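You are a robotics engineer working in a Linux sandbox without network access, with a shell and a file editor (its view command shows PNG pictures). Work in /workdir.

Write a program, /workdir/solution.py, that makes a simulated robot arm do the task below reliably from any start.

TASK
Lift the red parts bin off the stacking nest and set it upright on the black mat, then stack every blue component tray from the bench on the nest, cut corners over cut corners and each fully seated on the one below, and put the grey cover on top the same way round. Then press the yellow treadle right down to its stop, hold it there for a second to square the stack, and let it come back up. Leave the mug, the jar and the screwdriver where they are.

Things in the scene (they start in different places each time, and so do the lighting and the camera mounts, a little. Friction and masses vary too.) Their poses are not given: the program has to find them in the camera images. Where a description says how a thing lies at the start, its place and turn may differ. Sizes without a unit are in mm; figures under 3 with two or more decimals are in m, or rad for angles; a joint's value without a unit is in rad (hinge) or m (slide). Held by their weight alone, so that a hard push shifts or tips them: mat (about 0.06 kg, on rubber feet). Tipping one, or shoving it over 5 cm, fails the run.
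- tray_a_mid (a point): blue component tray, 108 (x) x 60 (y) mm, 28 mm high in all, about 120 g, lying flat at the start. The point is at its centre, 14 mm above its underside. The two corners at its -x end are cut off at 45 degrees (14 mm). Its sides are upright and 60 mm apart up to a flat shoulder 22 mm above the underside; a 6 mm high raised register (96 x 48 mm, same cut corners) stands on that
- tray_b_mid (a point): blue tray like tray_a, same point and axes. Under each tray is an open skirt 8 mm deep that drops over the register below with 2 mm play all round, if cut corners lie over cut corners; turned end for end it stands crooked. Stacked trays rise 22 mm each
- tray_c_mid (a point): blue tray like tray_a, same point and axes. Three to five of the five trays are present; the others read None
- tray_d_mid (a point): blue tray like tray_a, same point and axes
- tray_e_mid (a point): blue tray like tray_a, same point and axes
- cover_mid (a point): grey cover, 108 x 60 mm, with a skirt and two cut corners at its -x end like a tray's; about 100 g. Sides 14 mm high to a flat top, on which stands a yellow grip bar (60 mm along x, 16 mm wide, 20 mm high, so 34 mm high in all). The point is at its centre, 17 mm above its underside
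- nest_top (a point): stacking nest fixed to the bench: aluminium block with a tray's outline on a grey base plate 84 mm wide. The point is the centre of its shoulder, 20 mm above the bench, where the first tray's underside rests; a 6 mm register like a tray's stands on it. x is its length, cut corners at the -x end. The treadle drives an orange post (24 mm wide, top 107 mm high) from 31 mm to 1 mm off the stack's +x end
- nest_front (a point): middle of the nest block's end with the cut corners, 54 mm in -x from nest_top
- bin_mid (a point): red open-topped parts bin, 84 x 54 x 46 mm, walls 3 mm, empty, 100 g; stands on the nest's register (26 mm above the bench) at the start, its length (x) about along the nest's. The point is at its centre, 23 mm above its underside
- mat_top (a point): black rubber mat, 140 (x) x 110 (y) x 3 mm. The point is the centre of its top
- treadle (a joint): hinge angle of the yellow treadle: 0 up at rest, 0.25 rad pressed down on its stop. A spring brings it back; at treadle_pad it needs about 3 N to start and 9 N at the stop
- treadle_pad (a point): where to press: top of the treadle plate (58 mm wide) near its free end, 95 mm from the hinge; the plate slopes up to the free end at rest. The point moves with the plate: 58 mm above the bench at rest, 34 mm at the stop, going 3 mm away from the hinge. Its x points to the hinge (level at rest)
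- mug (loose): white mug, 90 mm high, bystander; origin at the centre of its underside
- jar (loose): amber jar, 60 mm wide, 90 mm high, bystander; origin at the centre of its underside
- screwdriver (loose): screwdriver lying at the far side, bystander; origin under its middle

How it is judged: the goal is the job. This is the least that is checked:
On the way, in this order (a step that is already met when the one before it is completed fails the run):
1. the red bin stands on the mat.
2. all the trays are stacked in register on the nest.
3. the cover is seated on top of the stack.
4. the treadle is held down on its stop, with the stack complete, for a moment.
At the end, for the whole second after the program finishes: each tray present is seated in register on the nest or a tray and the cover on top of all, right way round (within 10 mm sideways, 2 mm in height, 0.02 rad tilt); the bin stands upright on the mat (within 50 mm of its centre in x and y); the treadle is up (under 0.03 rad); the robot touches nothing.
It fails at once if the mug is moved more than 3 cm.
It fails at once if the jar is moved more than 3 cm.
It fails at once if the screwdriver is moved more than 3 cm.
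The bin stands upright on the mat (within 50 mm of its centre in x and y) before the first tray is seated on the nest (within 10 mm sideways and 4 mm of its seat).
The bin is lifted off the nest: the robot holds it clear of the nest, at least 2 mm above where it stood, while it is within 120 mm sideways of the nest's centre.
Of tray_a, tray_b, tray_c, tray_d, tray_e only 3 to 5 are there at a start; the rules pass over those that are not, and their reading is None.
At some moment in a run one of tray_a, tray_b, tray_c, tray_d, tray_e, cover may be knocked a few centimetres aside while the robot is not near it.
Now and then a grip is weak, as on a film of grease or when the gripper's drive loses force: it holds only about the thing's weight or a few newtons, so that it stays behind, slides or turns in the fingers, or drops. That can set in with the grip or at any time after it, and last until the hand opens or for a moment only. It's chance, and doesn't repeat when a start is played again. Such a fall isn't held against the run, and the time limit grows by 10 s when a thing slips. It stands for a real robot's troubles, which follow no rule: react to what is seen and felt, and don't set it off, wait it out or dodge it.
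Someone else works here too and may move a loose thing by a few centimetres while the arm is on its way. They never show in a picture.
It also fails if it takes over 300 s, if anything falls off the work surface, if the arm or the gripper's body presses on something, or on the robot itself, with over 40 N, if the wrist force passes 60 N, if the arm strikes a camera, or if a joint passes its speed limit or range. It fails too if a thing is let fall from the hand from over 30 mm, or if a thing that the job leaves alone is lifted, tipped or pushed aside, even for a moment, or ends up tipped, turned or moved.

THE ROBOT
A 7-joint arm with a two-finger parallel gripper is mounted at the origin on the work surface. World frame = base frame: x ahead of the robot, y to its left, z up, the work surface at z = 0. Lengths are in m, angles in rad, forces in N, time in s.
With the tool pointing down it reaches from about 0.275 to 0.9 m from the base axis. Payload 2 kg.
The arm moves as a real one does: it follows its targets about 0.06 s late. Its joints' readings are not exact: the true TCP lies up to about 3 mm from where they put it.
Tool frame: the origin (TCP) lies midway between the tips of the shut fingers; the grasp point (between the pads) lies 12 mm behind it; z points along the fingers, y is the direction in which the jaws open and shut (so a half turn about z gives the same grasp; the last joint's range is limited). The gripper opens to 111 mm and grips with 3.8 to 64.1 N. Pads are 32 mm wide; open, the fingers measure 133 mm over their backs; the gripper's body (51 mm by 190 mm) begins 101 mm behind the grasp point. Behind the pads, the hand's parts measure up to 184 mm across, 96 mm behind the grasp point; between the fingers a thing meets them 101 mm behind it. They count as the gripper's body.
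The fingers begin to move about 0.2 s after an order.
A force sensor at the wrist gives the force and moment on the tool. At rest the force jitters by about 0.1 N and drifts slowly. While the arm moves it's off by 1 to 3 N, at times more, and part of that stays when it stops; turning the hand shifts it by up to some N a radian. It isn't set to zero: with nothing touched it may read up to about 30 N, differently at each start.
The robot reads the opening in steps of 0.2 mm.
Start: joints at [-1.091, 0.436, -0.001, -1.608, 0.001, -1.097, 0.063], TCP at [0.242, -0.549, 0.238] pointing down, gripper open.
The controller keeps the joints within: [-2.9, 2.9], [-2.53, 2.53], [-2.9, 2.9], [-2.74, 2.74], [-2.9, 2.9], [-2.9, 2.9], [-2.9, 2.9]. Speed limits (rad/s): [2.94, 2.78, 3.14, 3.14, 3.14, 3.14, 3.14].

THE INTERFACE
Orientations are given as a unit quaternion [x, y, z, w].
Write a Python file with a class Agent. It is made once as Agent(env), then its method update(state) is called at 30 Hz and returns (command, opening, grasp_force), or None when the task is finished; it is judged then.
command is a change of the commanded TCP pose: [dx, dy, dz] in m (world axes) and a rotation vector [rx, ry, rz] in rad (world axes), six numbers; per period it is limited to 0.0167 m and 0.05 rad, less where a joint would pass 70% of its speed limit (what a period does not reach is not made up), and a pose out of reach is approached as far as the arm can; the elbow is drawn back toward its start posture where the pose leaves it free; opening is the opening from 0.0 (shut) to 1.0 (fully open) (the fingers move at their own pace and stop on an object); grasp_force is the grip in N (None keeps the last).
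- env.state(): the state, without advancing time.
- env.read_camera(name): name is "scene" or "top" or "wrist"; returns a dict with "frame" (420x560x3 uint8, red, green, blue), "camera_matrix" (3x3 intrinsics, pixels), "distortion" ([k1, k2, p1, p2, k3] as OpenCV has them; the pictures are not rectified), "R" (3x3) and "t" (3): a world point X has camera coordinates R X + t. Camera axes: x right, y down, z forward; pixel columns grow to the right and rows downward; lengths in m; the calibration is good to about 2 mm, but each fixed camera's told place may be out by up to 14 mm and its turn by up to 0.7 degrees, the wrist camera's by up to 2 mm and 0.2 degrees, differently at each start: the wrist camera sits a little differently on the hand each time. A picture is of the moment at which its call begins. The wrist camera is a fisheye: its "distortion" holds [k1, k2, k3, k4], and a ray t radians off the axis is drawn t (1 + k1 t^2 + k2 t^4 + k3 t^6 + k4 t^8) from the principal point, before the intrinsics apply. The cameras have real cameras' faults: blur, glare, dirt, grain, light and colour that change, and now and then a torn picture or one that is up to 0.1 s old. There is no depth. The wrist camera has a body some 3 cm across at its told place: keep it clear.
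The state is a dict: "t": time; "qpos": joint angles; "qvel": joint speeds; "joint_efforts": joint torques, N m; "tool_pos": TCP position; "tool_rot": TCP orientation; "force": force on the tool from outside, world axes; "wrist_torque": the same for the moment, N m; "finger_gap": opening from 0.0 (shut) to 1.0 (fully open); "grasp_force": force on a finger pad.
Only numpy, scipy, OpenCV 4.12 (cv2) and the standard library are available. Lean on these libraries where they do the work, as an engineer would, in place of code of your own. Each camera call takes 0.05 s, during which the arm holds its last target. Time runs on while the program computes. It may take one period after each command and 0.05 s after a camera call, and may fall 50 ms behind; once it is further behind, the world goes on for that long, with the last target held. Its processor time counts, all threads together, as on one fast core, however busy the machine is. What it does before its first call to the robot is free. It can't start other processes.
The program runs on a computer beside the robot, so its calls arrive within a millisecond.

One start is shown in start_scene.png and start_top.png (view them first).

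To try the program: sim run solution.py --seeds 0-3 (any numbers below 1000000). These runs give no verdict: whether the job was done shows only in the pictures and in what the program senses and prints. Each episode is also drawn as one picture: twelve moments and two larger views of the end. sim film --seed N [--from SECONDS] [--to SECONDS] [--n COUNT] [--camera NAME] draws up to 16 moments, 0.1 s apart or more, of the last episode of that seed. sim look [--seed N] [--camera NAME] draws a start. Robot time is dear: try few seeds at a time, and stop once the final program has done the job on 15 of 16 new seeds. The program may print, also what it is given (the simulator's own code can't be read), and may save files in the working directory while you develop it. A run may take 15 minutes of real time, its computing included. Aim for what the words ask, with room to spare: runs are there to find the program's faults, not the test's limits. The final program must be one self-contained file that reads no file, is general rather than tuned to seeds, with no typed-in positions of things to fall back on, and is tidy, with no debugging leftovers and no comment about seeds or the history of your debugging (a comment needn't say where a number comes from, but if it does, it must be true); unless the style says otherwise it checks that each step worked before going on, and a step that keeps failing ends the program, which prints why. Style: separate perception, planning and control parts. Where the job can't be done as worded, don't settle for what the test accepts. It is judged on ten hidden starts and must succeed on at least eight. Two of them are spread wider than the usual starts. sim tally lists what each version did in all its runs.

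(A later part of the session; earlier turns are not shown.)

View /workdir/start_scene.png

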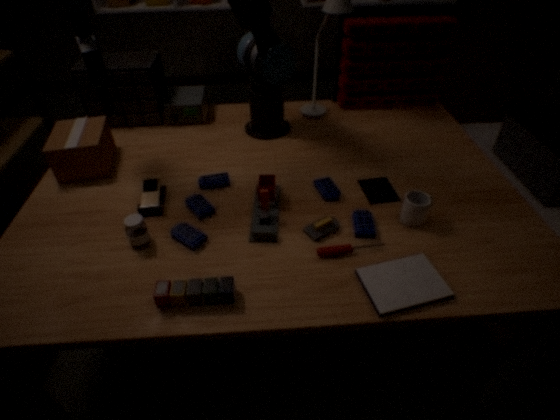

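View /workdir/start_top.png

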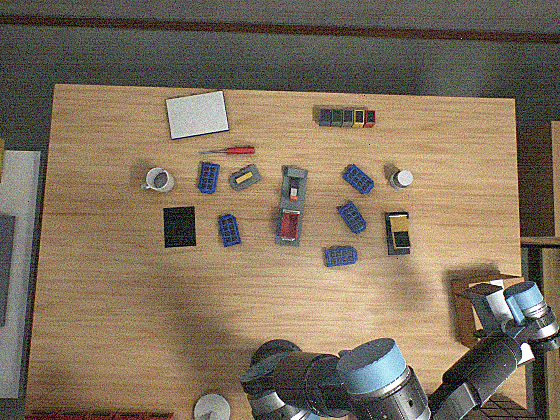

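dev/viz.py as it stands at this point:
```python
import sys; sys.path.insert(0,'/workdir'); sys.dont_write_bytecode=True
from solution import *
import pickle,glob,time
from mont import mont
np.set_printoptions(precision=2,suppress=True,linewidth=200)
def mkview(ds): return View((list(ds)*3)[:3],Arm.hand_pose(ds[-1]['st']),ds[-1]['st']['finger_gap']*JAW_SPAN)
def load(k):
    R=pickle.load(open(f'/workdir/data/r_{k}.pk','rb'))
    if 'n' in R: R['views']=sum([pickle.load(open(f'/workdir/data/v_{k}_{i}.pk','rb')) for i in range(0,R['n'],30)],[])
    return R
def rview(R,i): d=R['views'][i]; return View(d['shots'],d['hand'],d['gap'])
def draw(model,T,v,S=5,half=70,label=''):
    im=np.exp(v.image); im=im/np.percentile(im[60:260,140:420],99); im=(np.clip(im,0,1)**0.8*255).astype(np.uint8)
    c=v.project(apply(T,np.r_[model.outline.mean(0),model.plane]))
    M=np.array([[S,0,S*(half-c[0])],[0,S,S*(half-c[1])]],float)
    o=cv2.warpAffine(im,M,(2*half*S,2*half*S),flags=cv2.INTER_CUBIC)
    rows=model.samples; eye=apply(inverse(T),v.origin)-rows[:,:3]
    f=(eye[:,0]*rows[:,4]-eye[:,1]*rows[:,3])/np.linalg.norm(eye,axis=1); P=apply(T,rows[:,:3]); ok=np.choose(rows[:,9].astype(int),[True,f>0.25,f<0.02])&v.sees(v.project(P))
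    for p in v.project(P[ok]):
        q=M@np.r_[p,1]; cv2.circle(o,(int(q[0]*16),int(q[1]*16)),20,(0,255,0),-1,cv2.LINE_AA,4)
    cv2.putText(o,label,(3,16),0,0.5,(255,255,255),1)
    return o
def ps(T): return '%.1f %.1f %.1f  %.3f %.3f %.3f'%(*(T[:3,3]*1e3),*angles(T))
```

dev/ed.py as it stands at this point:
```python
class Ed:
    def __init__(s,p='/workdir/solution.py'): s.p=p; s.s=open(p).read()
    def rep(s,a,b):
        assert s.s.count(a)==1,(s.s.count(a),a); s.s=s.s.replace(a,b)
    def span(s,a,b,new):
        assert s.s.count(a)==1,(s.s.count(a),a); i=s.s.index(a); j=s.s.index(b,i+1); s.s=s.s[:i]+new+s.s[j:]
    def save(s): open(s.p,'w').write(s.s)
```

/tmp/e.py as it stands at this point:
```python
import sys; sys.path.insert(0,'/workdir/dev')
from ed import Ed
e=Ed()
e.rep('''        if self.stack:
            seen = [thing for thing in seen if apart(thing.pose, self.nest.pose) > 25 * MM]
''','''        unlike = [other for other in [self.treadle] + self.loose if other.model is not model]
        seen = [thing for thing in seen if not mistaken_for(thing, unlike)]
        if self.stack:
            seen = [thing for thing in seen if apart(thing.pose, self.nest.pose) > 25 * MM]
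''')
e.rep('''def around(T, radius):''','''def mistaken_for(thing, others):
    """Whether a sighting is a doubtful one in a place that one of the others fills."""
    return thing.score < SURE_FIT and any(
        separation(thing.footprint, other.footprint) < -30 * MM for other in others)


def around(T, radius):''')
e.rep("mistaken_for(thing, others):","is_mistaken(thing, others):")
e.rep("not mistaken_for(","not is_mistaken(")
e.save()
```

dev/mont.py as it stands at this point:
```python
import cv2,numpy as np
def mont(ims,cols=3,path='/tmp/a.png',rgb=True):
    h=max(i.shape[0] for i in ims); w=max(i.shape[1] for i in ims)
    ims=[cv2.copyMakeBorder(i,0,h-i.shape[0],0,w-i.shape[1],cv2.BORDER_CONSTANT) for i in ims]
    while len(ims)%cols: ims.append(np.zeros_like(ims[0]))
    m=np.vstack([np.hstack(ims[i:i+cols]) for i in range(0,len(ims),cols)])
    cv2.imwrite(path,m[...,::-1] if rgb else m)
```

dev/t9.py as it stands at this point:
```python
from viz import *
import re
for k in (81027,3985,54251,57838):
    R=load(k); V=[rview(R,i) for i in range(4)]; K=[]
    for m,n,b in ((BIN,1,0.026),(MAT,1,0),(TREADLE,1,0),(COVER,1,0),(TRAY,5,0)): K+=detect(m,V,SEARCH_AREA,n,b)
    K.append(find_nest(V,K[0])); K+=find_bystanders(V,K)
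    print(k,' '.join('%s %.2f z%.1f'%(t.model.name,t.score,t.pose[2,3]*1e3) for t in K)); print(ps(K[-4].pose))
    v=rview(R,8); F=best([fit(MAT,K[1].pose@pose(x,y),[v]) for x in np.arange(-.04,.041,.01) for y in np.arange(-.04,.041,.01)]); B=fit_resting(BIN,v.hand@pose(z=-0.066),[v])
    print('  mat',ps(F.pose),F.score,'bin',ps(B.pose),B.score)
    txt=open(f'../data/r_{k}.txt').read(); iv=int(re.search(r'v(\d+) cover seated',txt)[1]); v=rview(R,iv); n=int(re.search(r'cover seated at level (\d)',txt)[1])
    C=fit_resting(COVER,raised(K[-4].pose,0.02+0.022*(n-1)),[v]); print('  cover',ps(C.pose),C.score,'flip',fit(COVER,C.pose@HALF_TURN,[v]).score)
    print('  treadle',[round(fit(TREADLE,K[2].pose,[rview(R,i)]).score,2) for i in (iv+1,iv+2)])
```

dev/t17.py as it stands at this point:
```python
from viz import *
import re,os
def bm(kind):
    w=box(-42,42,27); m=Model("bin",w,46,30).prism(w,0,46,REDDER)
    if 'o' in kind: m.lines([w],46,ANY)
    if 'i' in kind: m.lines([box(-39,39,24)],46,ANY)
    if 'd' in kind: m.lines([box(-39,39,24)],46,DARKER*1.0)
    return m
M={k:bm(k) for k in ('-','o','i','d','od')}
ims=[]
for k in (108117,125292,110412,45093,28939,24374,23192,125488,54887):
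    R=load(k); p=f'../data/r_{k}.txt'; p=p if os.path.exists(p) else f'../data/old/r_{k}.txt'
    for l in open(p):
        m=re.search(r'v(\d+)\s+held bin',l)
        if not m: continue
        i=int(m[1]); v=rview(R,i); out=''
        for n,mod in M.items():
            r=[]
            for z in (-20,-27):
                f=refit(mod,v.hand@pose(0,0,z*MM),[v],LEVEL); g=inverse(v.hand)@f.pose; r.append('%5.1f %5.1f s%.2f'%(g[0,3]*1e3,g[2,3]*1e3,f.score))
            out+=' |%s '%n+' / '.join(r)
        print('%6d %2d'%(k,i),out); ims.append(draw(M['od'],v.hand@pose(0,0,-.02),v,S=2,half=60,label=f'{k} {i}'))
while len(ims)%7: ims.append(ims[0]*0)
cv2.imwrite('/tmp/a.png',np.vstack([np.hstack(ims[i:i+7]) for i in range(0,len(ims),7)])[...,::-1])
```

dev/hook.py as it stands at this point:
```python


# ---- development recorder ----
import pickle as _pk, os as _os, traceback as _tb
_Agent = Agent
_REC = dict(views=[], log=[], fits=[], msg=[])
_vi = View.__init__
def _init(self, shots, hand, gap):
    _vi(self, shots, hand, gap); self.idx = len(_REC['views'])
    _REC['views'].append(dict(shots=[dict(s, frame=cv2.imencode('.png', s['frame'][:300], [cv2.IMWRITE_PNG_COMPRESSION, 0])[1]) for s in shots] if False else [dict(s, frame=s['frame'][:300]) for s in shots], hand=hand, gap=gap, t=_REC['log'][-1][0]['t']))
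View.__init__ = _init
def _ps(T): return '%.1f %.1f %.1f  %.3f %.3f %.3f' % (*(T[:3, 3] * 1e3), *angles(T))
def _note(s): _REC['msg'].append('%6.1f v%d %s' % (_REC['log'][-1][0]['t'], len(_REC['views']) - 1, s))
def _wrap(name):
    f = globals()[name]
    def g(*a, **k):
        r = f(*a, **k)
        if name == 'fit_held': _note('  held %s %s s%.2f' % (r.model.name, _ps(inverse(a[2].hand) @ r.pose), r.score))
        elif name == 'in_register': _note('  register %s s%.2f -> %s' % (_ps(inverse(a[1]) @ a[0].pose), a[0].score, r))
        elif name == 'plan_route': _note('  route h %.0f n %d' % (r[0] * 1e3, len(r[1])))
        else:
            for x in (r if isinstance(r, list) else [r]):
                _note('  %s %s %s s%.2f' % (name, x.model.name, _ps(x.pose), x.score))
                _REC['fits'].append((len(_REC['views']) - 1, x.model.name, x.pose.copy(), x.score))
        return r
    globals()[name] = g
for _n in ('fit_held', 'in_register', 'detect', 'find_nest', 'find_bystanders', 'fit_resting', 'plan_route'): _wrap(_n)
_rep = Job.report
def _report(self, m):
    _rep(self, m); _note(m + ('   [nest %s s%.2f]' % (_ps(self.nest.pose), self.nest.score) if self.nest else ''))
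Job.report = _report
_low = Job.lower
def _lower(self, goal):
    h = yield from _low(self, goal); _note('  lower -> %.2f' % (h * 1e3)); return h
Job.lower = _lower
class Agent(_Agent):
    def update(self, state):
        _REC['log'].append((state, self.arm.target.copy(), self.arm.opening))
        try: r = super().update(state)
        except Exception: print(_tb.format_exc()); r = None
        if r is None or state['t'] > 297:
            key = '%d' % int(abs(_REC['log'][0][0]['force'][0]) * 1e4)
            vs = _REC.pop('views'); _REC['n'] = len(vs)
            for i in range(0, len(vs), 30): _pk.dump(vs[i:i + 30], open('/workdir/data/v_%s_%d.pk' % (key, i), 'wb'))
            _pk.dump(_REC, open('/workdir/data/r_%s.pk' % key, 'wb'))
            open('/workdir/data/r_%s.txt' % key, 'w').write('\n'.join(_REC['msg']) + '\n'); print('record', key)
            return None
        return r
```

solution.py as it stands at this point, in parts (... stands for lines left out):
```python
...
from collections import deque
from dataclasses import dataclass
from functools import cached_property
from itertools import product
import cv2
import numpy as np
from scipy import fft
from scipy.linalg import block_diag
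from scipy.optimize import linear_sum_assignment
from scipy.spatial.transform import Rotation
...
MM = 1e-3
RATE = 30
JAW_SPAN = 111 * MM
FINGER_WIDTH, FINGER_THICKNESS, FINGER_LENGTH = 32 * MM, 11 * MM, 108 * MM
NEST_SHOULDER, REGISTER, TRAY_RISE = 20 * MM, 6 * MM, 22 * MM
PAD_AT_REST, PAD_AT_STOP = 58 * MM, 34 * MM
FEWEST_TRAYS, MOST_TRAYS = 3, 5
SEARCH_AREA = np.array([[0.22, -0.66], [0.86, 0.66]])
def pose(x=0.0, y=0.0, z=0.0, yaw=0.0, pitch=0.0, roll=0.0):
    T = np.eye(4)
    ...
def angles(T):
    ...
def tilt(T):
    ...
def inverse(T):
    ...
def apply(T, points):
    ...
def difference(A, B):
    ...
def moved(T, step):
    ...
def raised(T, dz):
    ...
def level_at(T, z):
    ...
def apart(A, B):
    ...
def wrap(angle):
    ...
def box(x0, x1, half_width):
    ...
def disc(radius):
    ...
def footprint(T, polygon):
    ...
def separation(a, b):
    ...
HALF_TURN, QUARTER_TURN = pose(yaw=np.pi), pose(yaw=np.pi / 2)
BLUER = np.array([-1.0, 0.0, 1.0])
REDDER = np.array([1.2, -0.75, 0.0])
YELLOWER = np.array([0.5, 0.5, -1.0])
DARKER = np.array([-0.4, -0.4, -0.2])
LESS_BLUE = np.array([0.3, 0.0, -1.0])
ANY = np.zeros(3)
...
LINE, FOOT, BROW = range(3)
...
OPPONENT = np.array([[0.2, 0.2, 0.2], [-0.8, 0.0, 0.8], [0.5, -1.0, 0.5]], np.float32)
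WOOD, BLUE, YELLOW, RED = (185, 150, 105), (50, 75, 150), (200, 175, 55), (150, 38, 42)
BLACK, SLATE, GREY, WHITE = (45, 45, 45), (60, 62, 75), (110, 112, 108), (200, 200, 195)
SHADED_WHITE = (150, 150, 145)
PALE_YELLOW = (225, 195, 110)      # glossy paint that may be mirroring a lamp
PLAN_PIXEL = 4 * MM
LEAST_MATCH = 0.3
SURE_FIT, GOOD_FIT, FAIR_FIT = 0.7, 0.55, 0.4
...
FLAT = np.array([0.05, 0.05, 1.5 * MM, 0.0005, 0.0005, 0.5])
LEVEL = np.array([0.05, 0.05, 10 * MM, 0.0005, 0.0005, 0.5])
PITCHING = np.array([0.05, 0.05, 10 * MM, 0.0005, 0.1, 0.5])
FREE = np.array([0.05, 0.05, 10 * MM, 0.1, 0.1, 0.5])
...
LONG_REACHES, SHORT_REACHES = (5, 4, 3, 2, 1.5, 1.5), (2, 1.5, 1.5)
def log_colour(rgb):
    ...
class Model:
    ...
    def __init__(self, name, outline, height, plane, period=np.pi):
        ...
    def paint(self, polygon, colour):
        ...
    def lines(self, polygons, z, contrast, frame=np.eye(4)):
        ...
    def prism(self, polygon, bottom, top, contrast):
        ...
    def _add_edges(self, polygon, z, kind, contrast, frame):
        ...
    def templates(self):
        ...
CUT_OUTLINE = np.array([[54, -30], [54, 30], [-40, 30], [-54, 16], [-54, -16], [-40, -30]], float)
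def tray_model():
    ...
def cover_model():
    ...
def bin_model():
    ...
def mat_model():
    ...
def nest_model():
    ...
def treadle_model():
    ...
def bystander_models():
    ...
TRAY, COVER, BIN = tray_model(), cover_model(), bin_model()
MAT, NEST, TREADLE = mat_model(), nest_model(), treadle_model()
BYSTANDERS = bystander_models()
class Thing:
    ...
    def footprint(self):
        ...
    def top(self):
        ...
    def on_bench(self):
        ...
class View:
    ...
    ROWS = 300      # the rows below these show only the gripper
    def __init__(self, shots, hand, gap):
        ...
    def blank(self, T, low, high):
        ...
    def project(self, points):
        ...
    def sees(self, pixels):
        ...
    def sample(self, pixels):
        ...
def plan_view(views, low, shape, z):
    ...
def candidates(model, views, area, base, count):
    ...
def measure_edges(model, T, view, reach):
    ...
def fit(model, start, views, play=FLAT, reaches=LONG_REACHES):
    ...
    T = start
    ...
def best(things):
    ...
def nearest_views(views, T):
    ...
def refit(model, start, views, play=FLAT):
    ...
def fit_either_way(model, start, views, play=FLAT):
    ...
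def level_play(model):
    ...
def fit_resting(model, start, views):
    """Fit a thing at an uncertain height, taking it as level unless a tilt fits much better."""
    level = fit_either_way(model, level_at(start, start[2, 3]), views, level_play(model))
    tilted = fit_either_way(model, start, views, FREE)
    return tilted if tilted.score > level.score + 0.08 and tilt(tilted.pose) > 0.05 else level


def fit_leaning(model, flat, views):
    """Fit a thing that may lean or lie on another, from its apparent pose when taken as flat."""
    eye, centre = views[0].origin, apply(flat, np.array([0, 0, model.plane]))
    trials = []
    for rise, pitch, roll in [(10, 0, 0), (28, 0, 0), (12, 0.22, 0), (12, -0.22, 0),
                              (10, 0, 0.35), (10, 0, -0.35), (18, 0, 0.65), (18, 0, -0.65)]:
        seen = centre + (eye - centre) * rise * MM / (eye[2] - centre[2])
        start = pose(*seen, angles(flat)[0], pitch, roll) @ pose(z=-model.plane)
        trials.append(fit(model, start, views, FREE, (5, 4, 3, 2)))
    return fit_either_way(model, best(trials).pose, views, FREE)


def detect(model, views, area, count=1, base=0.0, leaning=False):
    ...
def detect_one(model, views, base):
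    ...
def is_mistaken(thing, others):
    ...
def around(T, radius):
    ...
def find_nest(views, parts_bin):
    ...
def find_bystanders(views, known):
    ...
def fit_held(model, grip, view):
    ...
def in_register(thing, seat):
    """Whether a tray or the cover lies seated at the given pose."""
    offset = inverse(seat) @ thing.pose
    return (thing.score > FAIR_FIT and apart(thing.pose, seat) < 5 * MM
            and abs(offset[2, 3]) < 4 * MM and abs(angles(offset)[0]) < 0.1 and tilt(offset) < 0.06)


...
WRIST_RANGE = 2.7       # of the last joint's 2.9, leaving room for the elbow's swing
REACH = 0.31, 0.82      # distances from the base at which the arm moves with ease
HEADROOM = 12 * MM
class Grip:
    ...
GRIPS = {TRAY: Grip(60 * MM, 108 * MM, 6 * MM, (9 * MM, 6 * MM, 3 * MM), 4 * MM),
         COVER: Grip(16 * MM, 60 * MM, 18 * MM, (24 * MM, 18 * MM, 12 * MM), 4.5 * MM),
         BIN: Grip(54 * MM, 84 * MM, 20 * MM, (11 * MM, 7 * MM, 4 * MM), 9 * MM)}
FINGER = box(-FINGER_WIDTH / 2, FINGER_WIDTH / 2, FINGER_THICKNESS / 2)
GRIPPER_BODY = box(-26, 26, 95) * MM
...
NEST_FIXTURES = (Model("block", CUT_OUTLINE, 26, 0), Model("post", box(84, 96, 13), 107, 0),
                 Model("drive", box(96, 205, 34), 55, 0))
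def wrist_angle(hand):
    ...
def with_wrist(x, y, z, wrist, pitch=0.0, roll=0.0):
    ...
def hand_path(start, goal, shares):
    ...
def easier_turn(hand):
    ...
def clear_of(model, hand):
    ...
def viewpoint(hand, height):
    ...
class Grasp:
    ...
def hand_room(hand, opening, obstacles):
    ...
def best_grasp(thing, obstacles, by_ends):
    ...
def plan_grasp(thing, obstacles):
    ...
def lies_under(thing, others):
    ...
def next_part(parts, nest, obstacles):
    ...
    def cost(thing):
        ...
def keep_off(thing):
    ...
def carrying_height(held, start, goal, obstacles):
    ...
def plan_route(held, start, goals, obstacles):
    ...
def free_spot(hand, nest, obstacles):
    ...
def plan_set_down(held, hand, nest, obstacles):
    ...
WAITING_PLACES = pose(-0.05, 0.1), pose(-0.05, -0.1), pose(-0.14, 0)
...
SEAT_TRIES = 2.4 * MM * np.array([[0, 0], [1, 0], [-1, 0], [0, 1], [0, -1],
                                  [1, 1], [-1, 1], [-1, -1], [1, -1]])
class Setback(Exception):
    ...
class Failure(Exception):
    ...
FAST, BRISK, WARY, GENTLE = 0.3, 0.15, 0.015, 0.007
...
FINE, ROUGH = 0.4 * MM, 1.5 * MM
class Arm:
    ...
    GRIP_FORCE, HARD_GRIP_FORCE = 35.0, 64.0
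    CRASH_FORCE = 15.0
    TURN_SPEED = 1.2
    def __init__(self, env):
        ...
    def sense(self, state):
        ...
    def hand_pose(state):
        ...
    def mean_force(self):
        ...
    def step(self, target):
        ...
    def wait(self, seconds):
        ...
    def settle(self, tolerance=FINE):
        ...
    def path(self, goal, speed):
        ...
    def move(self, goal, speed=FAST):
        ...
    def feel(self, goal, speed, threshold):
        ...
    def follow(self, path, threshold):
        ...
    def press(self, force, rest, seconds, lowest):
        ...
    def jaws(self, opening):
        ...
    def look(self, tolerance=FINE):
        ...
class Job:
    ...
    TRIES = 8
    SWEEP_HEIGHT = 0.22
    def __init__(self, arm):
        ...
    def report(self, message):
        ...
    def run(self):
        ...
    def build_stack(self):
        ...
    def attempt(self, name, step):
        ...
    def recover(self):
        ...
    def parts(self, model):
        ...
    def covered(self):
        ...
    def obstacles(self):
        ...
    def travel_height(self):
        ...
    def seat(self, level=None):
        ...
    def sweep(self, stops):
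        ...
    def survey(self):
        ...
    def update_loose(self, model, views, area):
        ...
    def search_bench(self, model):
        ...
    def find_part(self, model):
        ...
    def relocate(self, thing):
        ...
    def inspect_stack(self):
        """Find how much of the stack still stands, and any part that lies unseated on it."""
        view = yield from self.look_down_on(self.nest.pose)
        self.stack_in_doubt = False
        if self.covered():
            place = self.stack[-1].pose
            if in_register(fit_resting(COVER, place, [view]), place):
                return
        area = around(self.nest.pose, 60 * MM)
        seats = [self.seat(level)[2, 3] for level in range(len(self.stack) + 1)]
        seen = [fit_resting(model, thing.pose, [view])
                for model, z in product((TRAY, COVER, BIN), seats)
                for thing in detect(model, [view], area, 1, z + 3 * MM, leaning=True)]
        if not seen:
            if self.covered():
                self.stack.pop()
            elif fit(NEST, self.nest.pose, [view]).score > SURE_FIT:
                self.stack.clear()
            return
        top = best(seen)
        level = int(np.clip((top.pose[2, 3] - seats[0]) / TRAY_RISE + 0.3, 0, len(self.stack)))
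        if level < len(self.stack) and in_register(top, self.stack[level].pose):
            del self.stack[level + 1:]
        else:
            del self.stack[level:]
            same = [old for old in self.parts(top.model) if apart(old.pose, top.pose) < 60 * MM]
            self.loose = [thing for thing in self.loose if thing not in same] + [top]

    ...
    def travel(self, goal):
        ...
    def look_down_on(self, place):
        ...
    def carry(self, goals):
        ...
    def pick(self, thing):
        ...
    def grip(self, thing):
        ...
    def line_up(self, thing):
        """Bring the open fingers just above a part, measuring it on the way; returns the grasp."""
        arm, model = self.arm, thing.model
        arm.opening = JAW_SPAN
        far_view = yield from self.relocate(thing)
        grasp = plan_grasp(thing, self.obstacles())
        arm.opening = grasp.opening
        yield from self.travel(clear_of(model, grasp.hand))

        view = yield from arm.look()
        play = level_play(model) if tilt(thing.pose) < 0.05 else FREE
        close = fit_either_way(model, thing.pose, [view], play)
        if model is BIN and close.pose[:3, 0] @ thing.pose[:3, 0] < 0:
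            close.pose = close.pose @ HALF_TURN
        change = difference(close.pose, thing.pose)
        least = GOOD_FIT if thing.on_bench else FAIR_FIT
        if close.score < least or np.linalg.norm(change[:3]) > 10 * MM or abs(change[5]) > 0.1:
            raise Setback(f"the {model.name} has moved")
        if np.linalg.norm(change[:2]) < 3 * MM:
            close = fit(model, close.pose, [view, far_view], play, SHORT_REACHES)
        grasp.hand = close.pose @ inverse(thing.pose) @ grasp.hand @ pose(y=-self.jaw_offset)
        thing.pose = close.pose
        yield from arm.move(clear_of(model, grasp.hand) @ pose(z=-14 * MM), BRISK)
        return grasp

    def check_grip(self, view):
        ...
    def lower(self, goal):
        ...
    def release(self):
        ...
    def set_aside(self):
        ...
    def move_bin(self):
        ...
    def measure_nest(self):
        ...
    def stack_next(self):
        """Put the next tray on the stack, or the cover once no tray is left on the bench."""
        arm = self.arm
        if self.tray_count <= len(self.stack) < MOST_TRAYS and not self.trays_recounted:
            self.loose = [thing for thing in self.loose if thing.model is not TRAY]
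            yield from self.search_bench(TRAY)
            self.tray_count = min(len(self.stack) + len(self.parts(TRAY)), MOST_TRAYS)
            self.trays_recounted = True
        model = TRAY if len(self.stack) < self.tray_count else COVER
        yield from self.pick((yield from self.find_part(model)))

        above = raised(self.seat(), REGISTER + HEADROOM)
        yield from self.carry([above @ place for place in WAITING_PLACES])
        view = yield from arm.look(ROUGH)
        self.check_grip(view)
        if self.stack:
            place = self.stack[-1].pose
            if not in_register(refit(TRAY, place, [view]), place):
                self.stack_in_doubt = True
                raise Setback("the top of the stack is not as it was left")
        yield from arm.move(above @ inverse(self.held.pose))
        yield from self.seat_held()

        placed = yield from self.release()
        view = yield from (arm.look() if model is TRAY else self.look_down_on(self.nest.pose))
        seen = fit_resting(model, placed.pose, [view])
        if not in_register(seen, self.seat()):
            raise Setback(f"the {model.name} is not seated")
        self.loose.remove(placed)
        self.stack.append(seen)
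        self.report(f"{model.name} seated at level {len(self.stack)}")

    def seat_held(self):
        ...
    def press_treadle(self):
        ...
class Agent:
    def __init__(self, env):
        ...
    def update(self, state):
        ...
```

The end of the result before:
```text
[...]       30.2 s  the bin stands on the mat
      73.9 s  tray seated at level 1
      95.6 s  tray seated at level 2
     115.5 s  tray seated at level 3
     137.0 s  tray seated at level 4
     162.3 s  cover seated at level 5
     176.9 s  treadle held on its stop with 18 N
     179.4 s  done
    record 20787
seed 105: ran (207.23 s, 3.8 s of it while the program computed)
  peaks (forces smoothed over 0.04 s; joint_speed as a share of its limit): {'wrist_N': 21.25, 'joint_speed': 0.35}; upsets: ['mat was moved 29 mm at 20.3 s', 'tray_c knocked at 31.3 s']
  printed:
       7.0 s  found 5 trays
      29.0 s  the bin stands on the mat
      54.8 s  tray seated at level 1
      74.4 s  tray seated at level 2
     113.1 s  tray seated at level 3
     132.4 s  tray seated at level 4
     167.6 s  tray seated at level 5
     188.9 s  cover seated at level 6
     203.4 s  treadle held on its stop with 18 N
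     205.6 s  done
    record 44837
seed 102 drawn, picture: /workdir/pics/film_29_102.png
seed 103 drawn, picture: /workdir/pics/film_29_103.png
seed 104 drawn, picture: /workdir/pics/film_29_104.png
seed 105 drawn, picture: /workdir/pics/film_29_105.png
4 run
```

```bash
cd /workdir && sed -n '/level 3/,/195.7 v/p' data/r_108117.txt; grep -h -A1 "fit_resting cover" data/r_24928.txt data/r_20787.txt data/r_44837.txt; cd dev; cat > t19.py <<'E'
from viz import *
R=load(108117); ims=[]; last=-1
for i,n,T,s in R['fits']:
    if n=='cover' and T[2,3]>.05 and i!=last and len(ims)<4:
        last=i; v=rview(R,i); ims.append(draw(COVER,T,v,S=4,half=60,label='%d %.2f'%(i,s)))
        if len(ims)==3:
            for j in (1,2): ims.append(draw(COVER,T,rview(R,i+j),S=4,half=60,label='%d'%(i+j)))
while len(ims)<6: ims.append(ims[0]*0)
cv2.imwrite('/tmp/a.png',np.vstack([np.hstack(ims[:3]),np.hstack(ims[3:6])])[...,::-1])
E
python3 t19.py
```

View /tmp/a.png

```text
  95.8 v25 tray seated at level 3   [nest 574.2 59.7 -1.1  -0.056 -0.000 0.000 s0.78]
 105.7 v29   detect cover 458.1 288.5 0.3  0.111 0.000 -0.000 s0.96
 111.9 v31   held cover -0.1 0.0 -18.5  0.003 -0.000 0.000 s0.68
 111.9 v31   route h 30 n 1
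 114.5 v32   held cover 0.3 -0.2 -19.2  0.006 -0.035 -0.000 s0.79
 114.5 v32   register 1.0 0.4 1.2  -0.002 -0.000 0.000 s0.78 -> True
 119.0 v32   lower -> 1.30
 122.1 v33   fit_resting cover 574.4 59.8 87.5  -0.059 -0.000 -0.000 s0.72
 122.1 v33   register 0.2 0.1 2.3  -0.006 -0.000 -0.000 s0.72 -> True
 122.1 v33 cover seated at level 4   [nest 574.2 59.7 -1.1  -0.056 -0.000 0.000 s0.78]
 136.2 v35 treadle held on its stop with 18 N   [nest 574.2 59.7 -1.1  -0.056 -0.000 0.000 s0.78]
 138.5 v36   fit_resting cover 574.6 58.8 89.6  3.084 0.041 0.040 s0.77
 138.5 v36   register 0.3 -0.9 2.1  -3.140 0.041 0.040 s0.77 -> False
 138.5 v36   detect cover 574.6 58.8 89.6  3.084 0.041 0.040 s0.77
 138.5 v36   fit_resting cover 574.6 58.8 89.6  3.084 0.041 0.040 s0.77
 138.5 v36   detect cover 574.6 58.8 89.6  3.084 0.041 0.040 s0.77
 138.5 v36   fit_resting cover 574.6 58.8 89.6  3.084 0.041 0.040 s0.77
 138.5 v36   detect cover 574.6 58.7 90.4  -0.060 -0.039 -0.054 s0.83
 138.5 v36   fit_resting cover 574.6 58.7 90.4  -0.060 -0.039 -0.054 s0.83
 138.5 v36   detect cover 574.5 58.9 89.5  -0.060 -0.035 -0.038 s0.78
 138.5 v36   fit_resting cover 574.6 58.8 89.6  3.084 0.041 0.040 s0.77
 138.5 v36   detect cover 574.5 58.9 89.5  -0.060 -0.035 -0.038 s0.78
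 138.5 v36   fit_resting cover 574.6 58.8 89.6  3.084 0.041 0.040 s0.77
 138.5 v36   register 0.3 -1.1 2.9  -0.001 -0.039 -0.054 s0.83 -> False
 138.5 v36 the stack has been disturbed   [nest 574.2 59.7 -1.1  -0.056 -0.000 0.000 s0.78]
 139.8 v37   fit_resting cover 573.9 59.8 88.0  -0.063 -0.000 -0.000 s0.68
 139.8 v37   detect cover 574.3 59.8 90.3  -0.063 -0.000 -0.000 s0.71
 139.8 v37   fit_resting cover 573.9 59.8 87.9  -0.063 -0.000 -0.000 s0.68
 145.5 v39   held cover 3.1 0.8 -14.3  0.025 -0.122 -0.005 s0.74
 145.5 v39 could not stack the next part: the cover has slipped in the fingers   [nest 574.2 59.7 -1.1  -0.056 -0.000 0.000 s0.78]
 146.0 v39   route h 124 n 1
 151.8 v39   lower -> 8.53
 155.9 v40   detect cover 495.8 209.3 0.2  0.146 -0.000 0.000 s0.92
 162.1 v42   held cover 0.1 -0.0 -17.8  0.003 -0.000 0.000 s0.69
 162.1 v42   route h 30 n 1
 164.4 v43   held cover 0.3 -0.2 -18.8  0.006 -0.041 -0.000 s0.80
 164.4 v43   register 0.3 0.4 1.1  -0.002 -0.000 0.000 s0.78 -> True
 169.0 v43   lower -> 0.96
 172.1 v44   fit_resting cover 574.3 59.8 87.2  -0.060 -0.000 -0.000 s0.70
 172.1 v44   register 0.1 0.2 2.0  -0.007 -0.000 -0.000 s0.70 -> True
 172.1 v44 cover seated at level 4   [nest 574.2 59.7 -1.1  -0.056 -0.000 0.000 s0.78]
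 186.1 v46 treadle held on its stop with 18 N   [nest 574.2 59.7 -1.1  -0.056 -0.000 0.000 s0.78]
 188.5 v47   fit_resting cover 575.0 58.8 89.8  3.085 0.036 0.037 s0.78
 188.5 v47   register 0.8 -0.9 2.6  -3.139 0.036 0.037 s0.78 -> False
 188.5 v47   detect cover 575.0 58.8 89.8  3.085 0.036 0.037 s0.78
 188.5 v47   fit_resting cover 575.0 58.8 89.8  3.084 0.036 0.037 s0.79
 188.5 v47   detect cover 575.0 58.8 89.8  3.085 0.036 0.037 s0.79
 188.5 v47   fit_resting cover 575.0 58.8 89.8  3.084 0.036 0.037 s0.79
 188.5 v47   detect cover 575.0 58.7 90.6  -0.058 -0.033 -0.051 s0.84
 188.5 v47   fit_resting cover 575.0 58.7 90.5  -0.058 -0.033 -0.051 s0.84
 188.5 v47   detect cover 574.9 58.9 89.5  -0.058 -0.030 -0.035 s0.79
 188.5 v47   fit_resting cover 575.0 58.8 89.8  3.084 0.036 0.037 s0.78
 188.5 v47   detect cover 574.9 58.9 89.6  -0.059 -0.031 -0.036 s0.79
 188.5 v47   fit_resting cover 575.0 58.8 89.8  3.084 0.036 0.037 s0.78
 188.5 v47   register 0.8 -1.1 3.3  0.002 -0.033 -0.050 s0.84 -> False
 188.5 v47 the stack has been disturbed   [nest 574.2 59.7 -1.1  -0.056 -0.000 0.000 s0.78]
 189.9 v48   fit_resting cover 574.5 59.7 88.1  -0.062 -0.000 -0.000 s0.69
 189.9 v48   detect cover 574.8 59.7 90.3  -0.062 -0.000 -0.000 s0.72
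 189.9 v48   fit_resting cover 574.5 59.7 88.0  -0.062 -0.000 -0.000 s0.69
 195.7 v50   held cover 3.1 0.9 -14.5  0.024 -0.122 -0.004 s0.73
 154.3 v40   fit_resting cover 503.0 -109.0 131.4  -0.004 -0.000 -0.000 s0.86
 154.3 v40   register -0.1 -0.2 0.8  -0.002 -0.000 -0.000 s0.86 -> True
--
 171.3 v43   fit_resting cover 502.7 -109.0 131.4  -0.004 -0.000 -0.000 s0.86
 171.3 v43   register -0.2 0.1 0.1  -0.001 -0.000 -0.000 s0.86 -> True
--
 162.3 v41   fit_resting cover 492.5 -62.4 110.5  0.070 -0.000 -0.000 s0.81
 162.3 v41   register -0.1 0.2 1.2  0.001 -0.000 -0.000 s0.81 -> True
--
 179.4 v44   fit_resting cover 492.4 -62.3 110.5  0.069 -0.000 -0.000 s0.79
 179.4 v44   register -0.1 0.1 -0.0  -0.001 -0.000 0.000 s0.79 -> True
--
 188.9 v46   fit_resting cover 509.7 86.5 132.3  0.066 -0.000 0.000 s0.75
 188.9 v46   register -0.2 -0.0 1.1  0.014 -0.000 0.000 s0.75 -> True
--
 205.6 v49   fit_resting cover 508.9 86.3 131.7  0.067 -0.000 0.000 s0.75
 205.6 v49   register -0.8 -0.1 -0.6  0.001 -0.000 -0.000 s0.75 -> True
```

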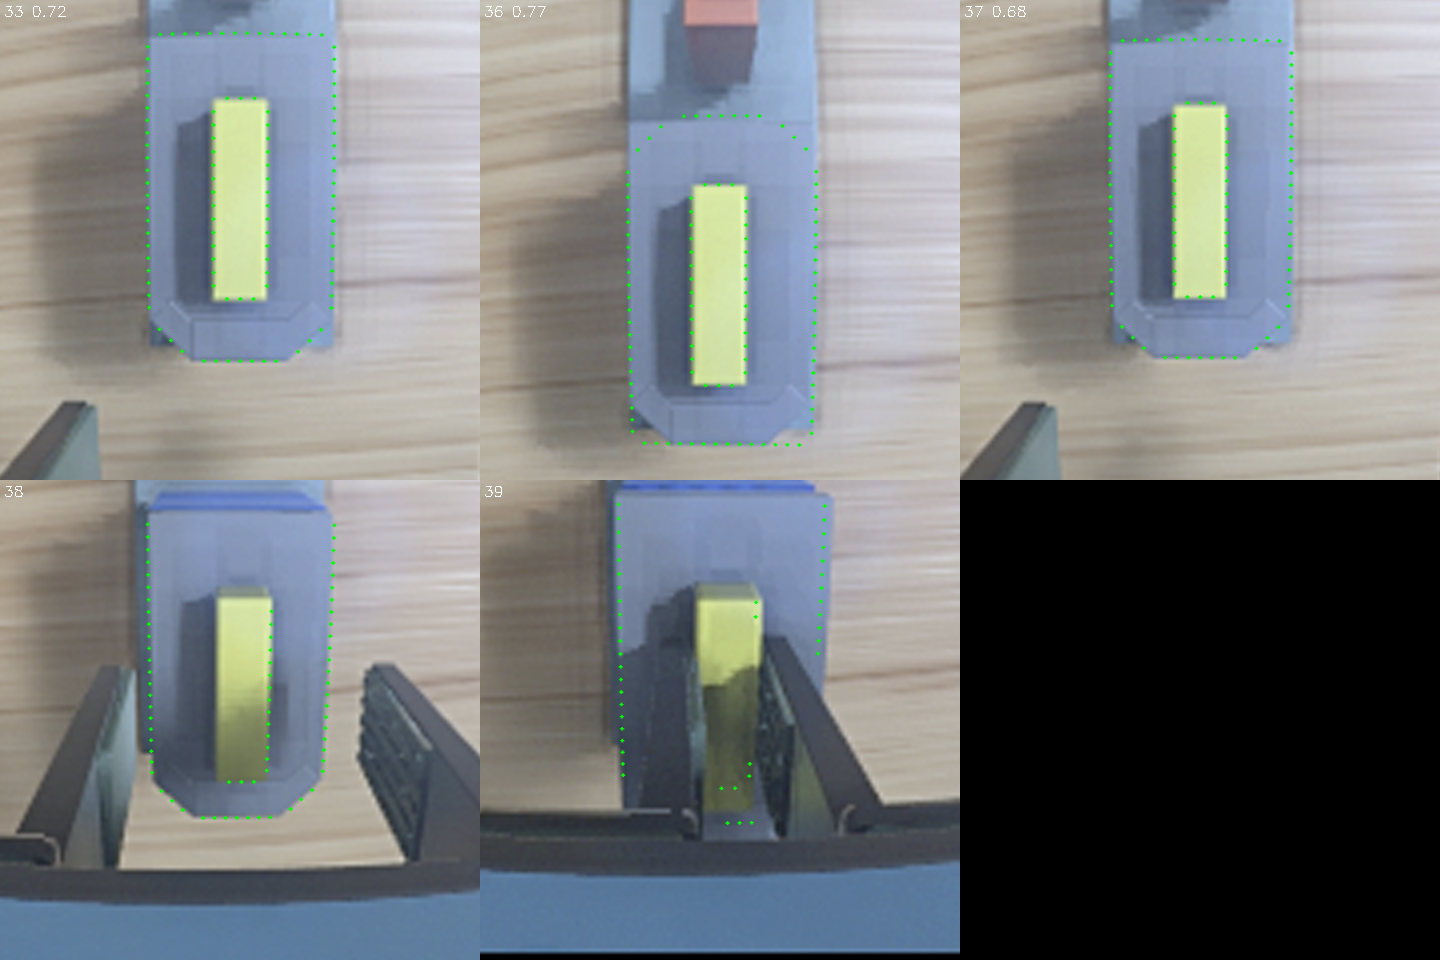

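```bash
cd /workdir/dev && cat > t20.py <<'E'
from viz import *
import re,os
bar=box(-30,30,8)
M={'cover':COVER,'bar':Model('b',CUT_OUTLINE,34,22).prism(bar,14,34,YELLOWER),'lines':Model('b',CUT_OUTLINE,34,22).lines([bar],34,YELLOWER)}
for k in (108117,24928,20787,44837,125292,110412,28939,24374,23192,125488,54887):
    R=load(k); p=f'../data/r_{k}.txt'; p=p if os.path.exists(p) else f'../data/old/r_{k}.txt'
    L=open(p).read().split('\n'); seat=None
    for a,b in zip(L,L[1:]):
        m=re.search(r'v(\d+)\s+fit_resting cover (.*) s',a)
        if not m or 'register' not in b: continue
        i=int(m[1]); x=np.array(m[2].split(),float); o=np.array(b.split('register')[1].split()[:6],float)
        T=pose(*x[:3]*MM,*x[3:]); S=T@inverse(pose(*o[:3]*MM,*o[3:]))
        if seat is None: seat=S
        v=rview(R,i); out=''
        for n,mod in M.items():
            out+=' |'+n
            for dz in (0,6):
                f=refit(mod,raised(seat,dz*MM),[v],LEVEL); d=inverse(seat)@f.pose; out+=' %4.1f %4.1f %4.1f %6.3f s%.2f;'%(*d[:3,3]*1e3,angles(d)[0],f.score) if dz==0 else ' z%.1f'%(d[2,3]*1e3)
        print('%6d %2d z%3.0f'%(k,i,seat[2,3]*1e3),out)
E
python3 t20.py
```

```text
108117 33 z 85  |cover  0.2  0.1  2.2 -0.006 s0.72; z2.6 |bar -0.2  0.4  2.1 -0.005 s0.88; z2.5 |lines -0.2  0.4  2.1 -0.005 s0.88; z2.5
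108117 36 z 85  |cover -0.4 -0.0  2.3 -0.010 s0.64; z2.9 |bar -0.8  0.5  1.1 -0.008 s0.85; z1.6 |lines -0.8  0.5  1.1 -0.008 s0.85; z1.6
108117 36 z 85  |cover -0.4 -0.0  2.3 -0.010 s0.64; z2.9 |bar -0.8  0.5  1.1 -0.008 s0.85; z1.6 |lines -0.8  0.5  1.1 -0.008 s0.85; z1.6
108117 44 z 85  |cover  0.1  0.1  1.9 -0.007 s0.70; z2.3 |bar -0.3  0.5  1.6 -0.005 s0.87; z2.0 |lines -0.3  0.5  1.6 -0.005 s0.87; z2.0
108117 47 z 85  |cover  0.2 -0.1  2.5 -0.009 s0.66; z2.8 |bar -0.3  0.4  1.8 -0.007 s0.85; z2.2 |lines -0.3  0.4  1.8 -0.007 s0.85; z2.2
108117 47 z 85  |cover  0.2 -0.1  2.5 -0.009 s0.66; z2.8 |bar -0.3  0.4  1.8 -0.007 s0.85; z2.2 |lines -0.3  0.4  1.8 -0.007 s0.85; z2.2
108117 55 z 85  |cover  0.1  0.1  2.0 -0.007 s0.70; z2.4 |bar -0.3  0.5  1.6 -0.006 s0.86; z2.0 |lines -0.3  0.5  1.6 -0.006 s0.86; z2.0
108117 58 z 85  |cover  0.1 -0.1  2.2 -0.010 s0.65; z2.7 |bar -0.4  0.4  1.5 -0.007 s0.85; z1.9 |lines -0.4  0.4  1.5 -0.007 s0.85; z1.9
108117 58 z 85  |cover  0.1 -0.1  2.2 -0.010 s0.65; z2.7 |bar -0.4  0.4  1.5 -0.007 s0.85; z1.9 |lines -0.4  0.4  1.5 -0.007 s0.85; z1.9
108117 66 z 85  |cover  0.1  0.1  1.9 -0.007 s0.69; z2.3 |bar -0.3  0.5  1.6 -0.006 s0.86; z1.9 |lines -0.3  0.5  1.6 -0.006 s0.86; z1.9
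108117 69 z 85  |cover  0.1 -0.0  2.2 -0.009 s0.65; z2.6 |bar -0.3  0.4  1.3 -0.007 s0.85; z1.7 |lines -0.3  0.4  1.3 -0.007 s0.85; z1.7
108117 69 z 85  |cover  0.1 -0.0  2.2 -0.009 s0.65; z2.6 |bar -0.3  0.4  1.3 -0.007 s0.85; z1.7 |lines -0.3  0.4  1.3 -0.007 s0.85; z1.7
 24928 40 z131  |cover -0.1 -0.2  0.8 -0.002 s0.86; z0.9 |bar -0.3 -0.2  2.9 -0.001 s0.97; z3.2 |lines -0.3 -0.2  2.9 -0.001 s0.97; z3.2
 24928 43 z131  |cover -0.4 -0.2  0.8 -0.002 s0.86; z1.0 |bar -0.5 -0.1  2.4 -0.001 s0.96; z2.8 |lines -0.5 -0.1  2.4 -0.001 s0.96; z2.8
 20787 41 z109  |cover -0.1  0.2  1.2  0.001 s0.81; z1.4 |bar -0.3  0.4  3.2  0.001 s0.95; z3.6 |lines -0.3  0.4  3.2  0.001 s0.95; z3.6
 20787 44 z109  |cover -0.2  0.3  1.1  0.000 s0.79; z1.3 |bar -0.4  0.5  3.4 -0.002 s0.93; z3.7 |lines -0.4  0.5  3.4 -0.002 s0.93; z3.7
 44837 46 z131  |cover -0.2 -0.0  1.1  0.014 s0.75; z1.3 |bar -0.5 -0.1  3.4  0.014 s0.78; z3.9 |lines -0.5 -0.1  3.4  0.014 s0.78; z3.9
 44837 49 z131  |cover -1.0 -0.2  0.5  0.015 s0.75; z0.7 |bar -1.3 -0.3  2.1  0.016 s0.77; z2.5 |lines -1.3 -0.3  2.1  0.016 s0.77; z2.5
125292 52 z 87  |cover  0.4 -0.2  2.6 -0.004 s0.72; z2.9 |bar -0.0 -0.3  3.6 -0.008 s0.85; z4.1 |lines -0.0 -0.3  3.6 -0.008 s0.85; z4.1
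125292 55 z 87  |cover  0.1 -0.5  2.8 -0.007 s0.70; z3.2 |bar -0.4 -0.4  4.3 -0.011 s0.84; z4.9 |lines -0.4 -0.4  4.3 -0.011 s0.84; z4.9
110412 43 z132  |cover -0.2  0.7  1.2  0.003 s0.81; z1.4 |bar -0.2  0.8  2.5  0.006 s0.90; z2.9 |lines -0.2  0.8  2.5  0.006 s0.90; z2.9
110412 46 z132  |cover -0.3  0.6  0.9  0.003 s0.82; z1.1 |bar -0.3  0.6  1.9  0.006 s0.89; z2.3 |lines -0.3  0.6  1.9  0.006 s0.89; z2.3
 28939 39 z 88  |cover  0.2 -0.2  1.8 -0.001 s0.77; z2.1 |bar -0.1 -0.3  3.4  0.001 s0.87; z3.8 |lines -0.1 -0.3  3.4  0.001 s0.87; z3.8
 28939 42 z 88  |cover -0.0 -0.5  2.1 -0.002 s0.72; z2.4 |bar -0.3 -0.4  3.3  0.007 s0.80; z3.7 |lines -0.3 -0.4  3.3  0.007 s0.80; z3.7
 24374 43 z130  |cover  0.2 -0.5 -0.2 -0.002 s0.71; z0.1 |bar -0.2 -0.7  3.6  0.005 s0.81; z4.0 |lines -0.2 -0.7  3.6  0.005 s0.81; z4.0
 24374 46 z130  |cover  0.3 -0.6 -0.4 -0.005 s0.69; z-0.0 |bar -0.2 -0.8  2.2 -0.007 s0.72; z2.7 |lines -0.2 -0.8  2.2 -0.007 s0.72; z2.7
 23192 38 z108  |cover  0.1  0.5  1.7 -0.011 s0.70; z2.0 |bar -0.0  0.5  1.7 -0.014 s0.68; z2.2 |lines -0.0  0.5  1.7 -0.014 s0.68; z2.2
 23192 41 z108  |cover -0.4  0.7  0.8 -0.013 s0.69; z1.0 |bar -0.6  0.8  0.3 -0.013 s0.64; z0.7 |lines -0.6  0.8  0.3 -0.013 s0.64; z0.7
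125488 54 z109  |cover  0.9  0.4  0.7 -0.006 s0.72; z1.0 |bar  0.7  0.4  0.8 -0.007 s0.71; z1.3 |lines  0.7  0.4  0.8 -0.007 s0.71; z1.3
125488 57 z109  |cover  0.6  0.4  0.4 -0.005 s0.69; z0.7 |bar  0.4  0.5 -0.0 -0.007 s0.65; z0.4 |lines  0.4  0.5 -0.0 -0.007 s0.65; z0.4
 54887 39 z 89  |cover  0.7  0.0  1.4  0.001 s0.77; z1.8 |bar  0.4  0.1  1.2  0.000 s0.88; z1.6 |lines  0.4  0.1  1.2  0.000 s0.88; z1.6
 54887 42 z 89  |cover  0.7 -0.2  1.2 -0.001 s0.71; z1.5 |bar  0.4  0.2  0.4  0.003 s0.90; z0.8 |lines  0.4  0.2  0.4  0.003 s0.90; z0.8
```

```bash
cd /workdir/dev && cat > /tmp/e.py <<'E'
import sys; sys.path.insert(0,'/workdir/dev')
from ed import Ed
e=Ed()
e.rep('''def fit_leaning(model''','''def fit_seated(model, start, view):
    """Fit a part that was felt to drop into its seat.

    The edges of the nest's plate, as grey as the cover, can pass for a tilt or a half turn of it.
    """
    if model is COVER:
        return refit(model, level_at(start, start[2, 3]), [view], LEVEL)
    return fit_resting(model, start, [view])


def fit_leaning(model''')
e.rep("in_register(fit_resting(COVER, place, [view]), place)","in_register(fit_seated(COVER, place, view), place)")
e.rep("        seen = fit_resting(model, placed.pose, [view])\n        if not in_register","        seen = fit_seated(model, placed.pose, view)\n        if not in_register")
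e.rep('''    return (thing.score > FAIR_FIT and apart(thing.pose, seat) < 5 * MM
            and abs(offset[2, 3]) < 4 * MM and abs(angles(offset)[0]) < 0.1 and tilt(offset) < 0.06)''','''    return (thing.score > FAIR_FIT and apart(thing.pose, seat) < 5 * MM
            and abs(offset[2, 3]) < 0.75 * REGISTER
            and abs(angles(offset)[0]) < 0.1 and tilt(offset) < 0.06)''')
e.rep('''        if model is BIN and close.pose[:3, 0] @ thing.pose[:3, 0] < 0:
''','''        ends_alike = model is BIN or (model is COVER and not thing.on_bench)
        if ends_alike and close.pose[:3, 0] @ thing.pose[:3, 0] < 0:
''')
e.save()
E
python3 /tmp/e.py; sed -i "s/'fit_resting', 'plan_route')/'fit_resting', 'fit_seated', 'plan_route')/" hook.py; cd ..;  sed -n '/bin stands/,/level 1/p' data/r_20787.txt; grep -h "lower\|held cover" data/r_24928.txt data/r_20787.txt data/r_44837.txt data/r_110412.txt; grep -h -B12 "found" data/r_24928.txt data/r_20787.txt data/r_44837.txt data/r_110412.txt data/r_125292.txt
```

```text
  30.2 v8 the bin stands on the mat   [nest 492.9 -64.1 1.7  0.063 -0.000 0.000 s0.65]
  38.5 v11   detect tray 484.7 -222.1 0.8  -3.127 0.000 -0.000 s0.97
  38.5 v11   detect tray 664.9 -324.2 2.1  -1.973 -0.000 0.000 s0.94
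  38.5 v11   detect cover 656.9 -179.4 -0.6  -0.677 -0.000 0.000 s0.93
  45.0 v13   held tray 0.1 0.3 -5.6  3.141 0.000 0.000 s0.97
  45.0 v13   route h 51 n 1
  51.5 v13   lower -> 1.99
  57.3 v14   detect tray 510.1 -237.6 1.0  -2.674 0.000 -0.000 s0.98
  57.3 v14   detect tray 667.7 -323.8 0.8  -1.975 -0.000 0.000 s0.95
  57.3 v14   detect cover 659.3 -178.8 -0.6  -0.689 -0.000 0.000 s0.87
  64.0 v16   held tray -0.7 0.2 -5.8  0.001 0.000 -0.000 s0.97
  64.0 v16   route h 51 n 1
  67.9 v17   held tray -0.8 0.3 -5.9  0.001 0.000 -0.000 s0.93
  72.2 v17   lower -> 1.73
  73.9 v18   fit_resting tray 492.8 -62.8 21.7  0.064 -0.000 0.000 s0.95
  73.9 v18   register 0.2 -0.3 1.0  0.000 -0.000 0.000 s0.95 -> True
  73.9 v18 tray seated at level 1   [nest 492.6 -62.6 0.7  0.064 -0.001 0.000 s0.90]
  28.4 v7   lower -> -1.71
  54.5 v14   lower -> 0.75
  73.7 v19   lower -> 0.47
  95.0 v24   lower -> 1.52
 113.7 v29   lower -> 0.52
 132.7 v34   lower -> 0.76
 143.0 v38   held cover 0.4 -1.1 -16.7  -0.001 0.000 0.000 s0.65
 146.8 v39   held cover -0.8 -1.0 -19.0  -0.000 -0.000 0.000 s0.63
 151.3 v39   lower -> 0.50
  28.6 v7   lower -> -1.35
  51.5 v13   lower -> 1.99
  72.2 v17   lower -> 1.73
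  93.9 v22   lower -> 1.03
 113.8 v27   lower -> 1.09
 135.3 v32   lower -> 1.31
 151.8 v39   held cover 0.7 0.3 -18.4  0.002 -0.067 -0.000 s0.84
 154.8 v40   held cover -0.8 0.1 -18.5  0.001 -0.000 0.000 s0.67
 159.2 v40   lower -> 0.95
  27.5 v7   lower -> 2.06
  53.0 v14   lower -> 0.89
  72.7 v19   lower -> 1.01
  89.8 v23   lower -> 1.50
 111.4 v27   lower -> 1.14
 130.5 v32   lower -> 0.63
 144.5 v36   lower -> 1.79
 165.8 v40   lower -> 1.32
 177.0 v44   held cover -0.3 -1.9 -18.7  0.001 -0.038 -0.000 s0.74
 181.5 v45   held cover 0.6 -1.9 -17.5  -0.003 -0.065 0.000 s0.64
 185.8 v45   lower -> 0.69
  28.1 v7   lower -> -0.69
  54.1 v14   lower -> 2.07
  74.9 v19   lower -> 1.17
  93.8 v24   lower -> 0.85
 117.1 v29   lower -> 1.16
 135.4 v33   lower -> 1.71
 158.0 v37   lower -> 0.55
 168.9 v41   held cover 0.8 -0.3 -17.9  0.005 -0.058 -0.001 s0.81
 172.9 v42   held cover -1.6 -0.7 -19.6  -0.002 0.000 -0.000 s0.56
 177.3 v42   lower -> 0.89
   7.0 v3   detect mat 480.0 -417.5 0.4  0.098 0.000 -0.000 s0.62
   7.0 v3   detect treadle 405.8 282.0 -1.0  0.096 0.000 -0.000 s0.83
   7.0 v3   detect cover 615.3 -310.8 2.1  -0.837 -0.000 0.000 s0.82
   7.0 v3   detect tray 450.1 135.7 0.1  1.170 -0.000 -0.000 s0.95
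   7.0 v3   detect tray 670.7 184.4 0.8  1.441 -0.000 0.000 s0.94
   7.0 v3   detect tray 533.0 90.5 -0.3  -1.940 0.000 0.000 s0.91
   7.0 v3   detect tray 490.5 -249.4 1.0  2.280 0.000 0.000 s0.86
   7.0 v3   detect tray 686.4 -217.5 1.6  0.158 0.000 -0.000 s0.85
   7.0 v3   find_nest nest 502.4 -110.2 0.8  -0.008 -0.000 -0.000 s0.64
   7.0 v3   find_bystanders mug 652.0 380.0 0.0  0.000 -0.000 0.000 s1.51
   7.0 v3   find_bystanders jar 676.0 -416.0 0.0  0.000 -0.000 0.000 s1.65
   7.0 v3   find_bystanders screwdriver 820.0 120.0 0.0  -1.047 -0.000 0.000 s1.70
   7.0 v3 found 5 trays   [nest 502.4 -110.2 0.8  -0.008 -0.000 -0.000 s0.64]
--
   7.0 v3   detect bin 493.0 -63.2 25.8  0.003 -0.000 -0.000 s0.86
   7.0 v3   detect mat 399.9 -380.4 2.4  -0.038 -0.000 0.000 s0.92
   7.0 v3   detect treadle 375.6 319.8 -1.1  -0.026 -0.000 0.000 s0.73
   7.0 v3   detect cover 657.1 -180.0 -1.3  -0.678 -0.000 -0.000 s0.79
   7.0 v3   detect tray 532.1 249.2 1.3  -1.983 0.000 0.000 s0.96
   7.0 v3   detect tray 399.2 165.8 0.7  -2.023 -0.000 0.000 s0.95
   7.0 v3   detect tray 484.8 -223.2 1.5  -3.128 0.000 0.000 s0.89
   7.0 v3   detect tray 617.1 -309.6 2.9  -1.921 -0.000 0.000 s0.77
   7.0 v3   find_nest nest 492.9 -64.1 1.7  0.063 -0.000 0.000 s0.65
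   7.0 v3   find_bystanders mug 624.0 412.0 0.0  0.000 -0.000 0.000 s1.43
   7.0 v3   find_bystanders jar 700.0 -396.0 0.0  0.000 -0.000 0.000 s1.57
   7.0 v3   find_bystanders screwdriver 808.0 124.0 0.0  1.745 -0.000 0.000 s1.60
   7.0 v3 found 4 trays   [nest 492.9 -64.1 1.7  0.063 -0.000 0.000 s0.65]
--
   7.0 v3   detect mat 539.4 438.5 1.3  0.079 0.000 -0.000 s0.88
   7.0 v3   detect treadle 442.7 -295.3 -1.0  -0.045 0.000 -0.000 s0.68
   7.0 v3   detect cover 422.1 229.9 -0.2  -1.427 -0.000 0.000 s0.84
   7.0 v3   detect tray 585.5 265.4 1.1  2.116 -0.000 0.000 s0.95
   7.0 v3   detect tray 311.7 314.4 0.2  1.160 -0.000 0.000 s0.90
   7.0 v3   detect tray 486.6 -160.4 1.2  -3.042 -0.000 0.000 s0.84
   7.0 v3   detect tray 640.1 -94.6 1.2  -1.512 -0.000 0.000 s0.83
   7.0 v3   detect tray 638.2 -234.1 2.2  -3.110 -0.000 -0.000 s0.76
   7.0 v3   find_nest nest 509.1 84.6 2.8  0.053 0.000 -0.000 s0.53
   7.0 v3   find_bystanders mug 684.0 380.0 0.0  0.000 -0.000 0.000 s1.20
   7.0 v3   find_bystanders jar 652.0 -424.0 0.0  0.000 -0.000 0.000 s1.46
   7.0 v3   find_bystanders screwdriver 776.0 104.0 0.0  1.920 -0.000 0.000 s1.46
   7.0 v3 found 5 trays   [nest 509.1 84.6 2.8  0.053 0.000 -0.000 s0.53]
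--
   7.0 v3   detect bin 597.7 123.1 24.2  0.158 0.000 0.000 s0.90
   7.0 v3   detect mat 459.3 458.4 0.9  -0.075 0.000 -0.000 s0.89
   7.0 v3   detect treadle 534.0 -262.7 -0.9  -0.079 0.000 -0.000 s0.65
   7.0 v3   detect cover 609.4 320.7 0.6  -0.836 -0.000 -0.000 s0.92
   7.0 v3   detect tray 448.7 240.0 0.8  -2.018 0.000 0.000 s0.95
   7.0 v3   detect tray 308.1 306.2 0.1  -2.753 0.000 -0.000 s0.94
   7.0 v3   detect tray 334.8 -294.0 1.4  2.377 0.000 -0.000 s0.89
   7.0 v3   detect tray 591.4 -103.3 1.6  -2.394 0.000 0.000 s0.82
   7.0 v3   detect tray 695.7 -140.0 4.1  0.869 -0.000 -0.000 s0.73
   7.0 v3   find_nest nest 597.7 122.7 1.7  0.093 -0.000 -0.000 s0.56
   7.0 v3   find_bystanders mug 664.0 420.0 0.0  0.000 -0.000 0.000 s1.48
   7.0 v3   find_bystanders jar 708.0 -392.0 0.0  0.000 -0.000 0.000 s1.58
   7.0 v3 found 5 trays   [nest 597.7 122.7 1.7  0.093 -0.000 -0.000 s0.56]
--
   7.0 v3   detect bin 573.4 -22.3 23.3  0.046 -0.000 -0.000 s0.94
   7.0 v3   detect mat 556.4 420.6 1.1  -0.029 -0.000 -0.000 s0.91
   7.0 v3   detect treadle 489.0 -370.9 2.6  -0.020 -0.000 0.000 s0.76
   7.0 v3   detect cover 464.9 -221.6 3.0  -3.018 0.000 0.000 s0.89
   7.0 v3   detect tray 360.5 303.2 0.2  -0.307 0.000 -0.000 s0.97
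   7.0 v3   detect tray 607.9 217.7 1.3  3.092 0.000 -0.000 s0.95
   7.0 v3   detect tray 613.6 -169.6 1.0  2.990 0.000 0.000 s0.91
   7.0 v3   find_nest nest 573.9 -23.6 1.1  0.048 -0.000 0.000 s0.52
   7.0 v3   find_bystanders mug 692.0 440.0 0.0  0.000 -0.000 0.000 s1.53
   7.0 v3   find_bystanders jar 676.0 -376.0 0.0  0.000 -0.000 0.000 s1.62
   7.0 v3   find_bystanders screwdriver 756.0 164.0 0.0  1.396 -0.000 0.000 s1.73
   7.0 v3 found 3 trays   [nest 573.9 -23.6 1.1  0.048 -0.000 0.000 s0.52]
```

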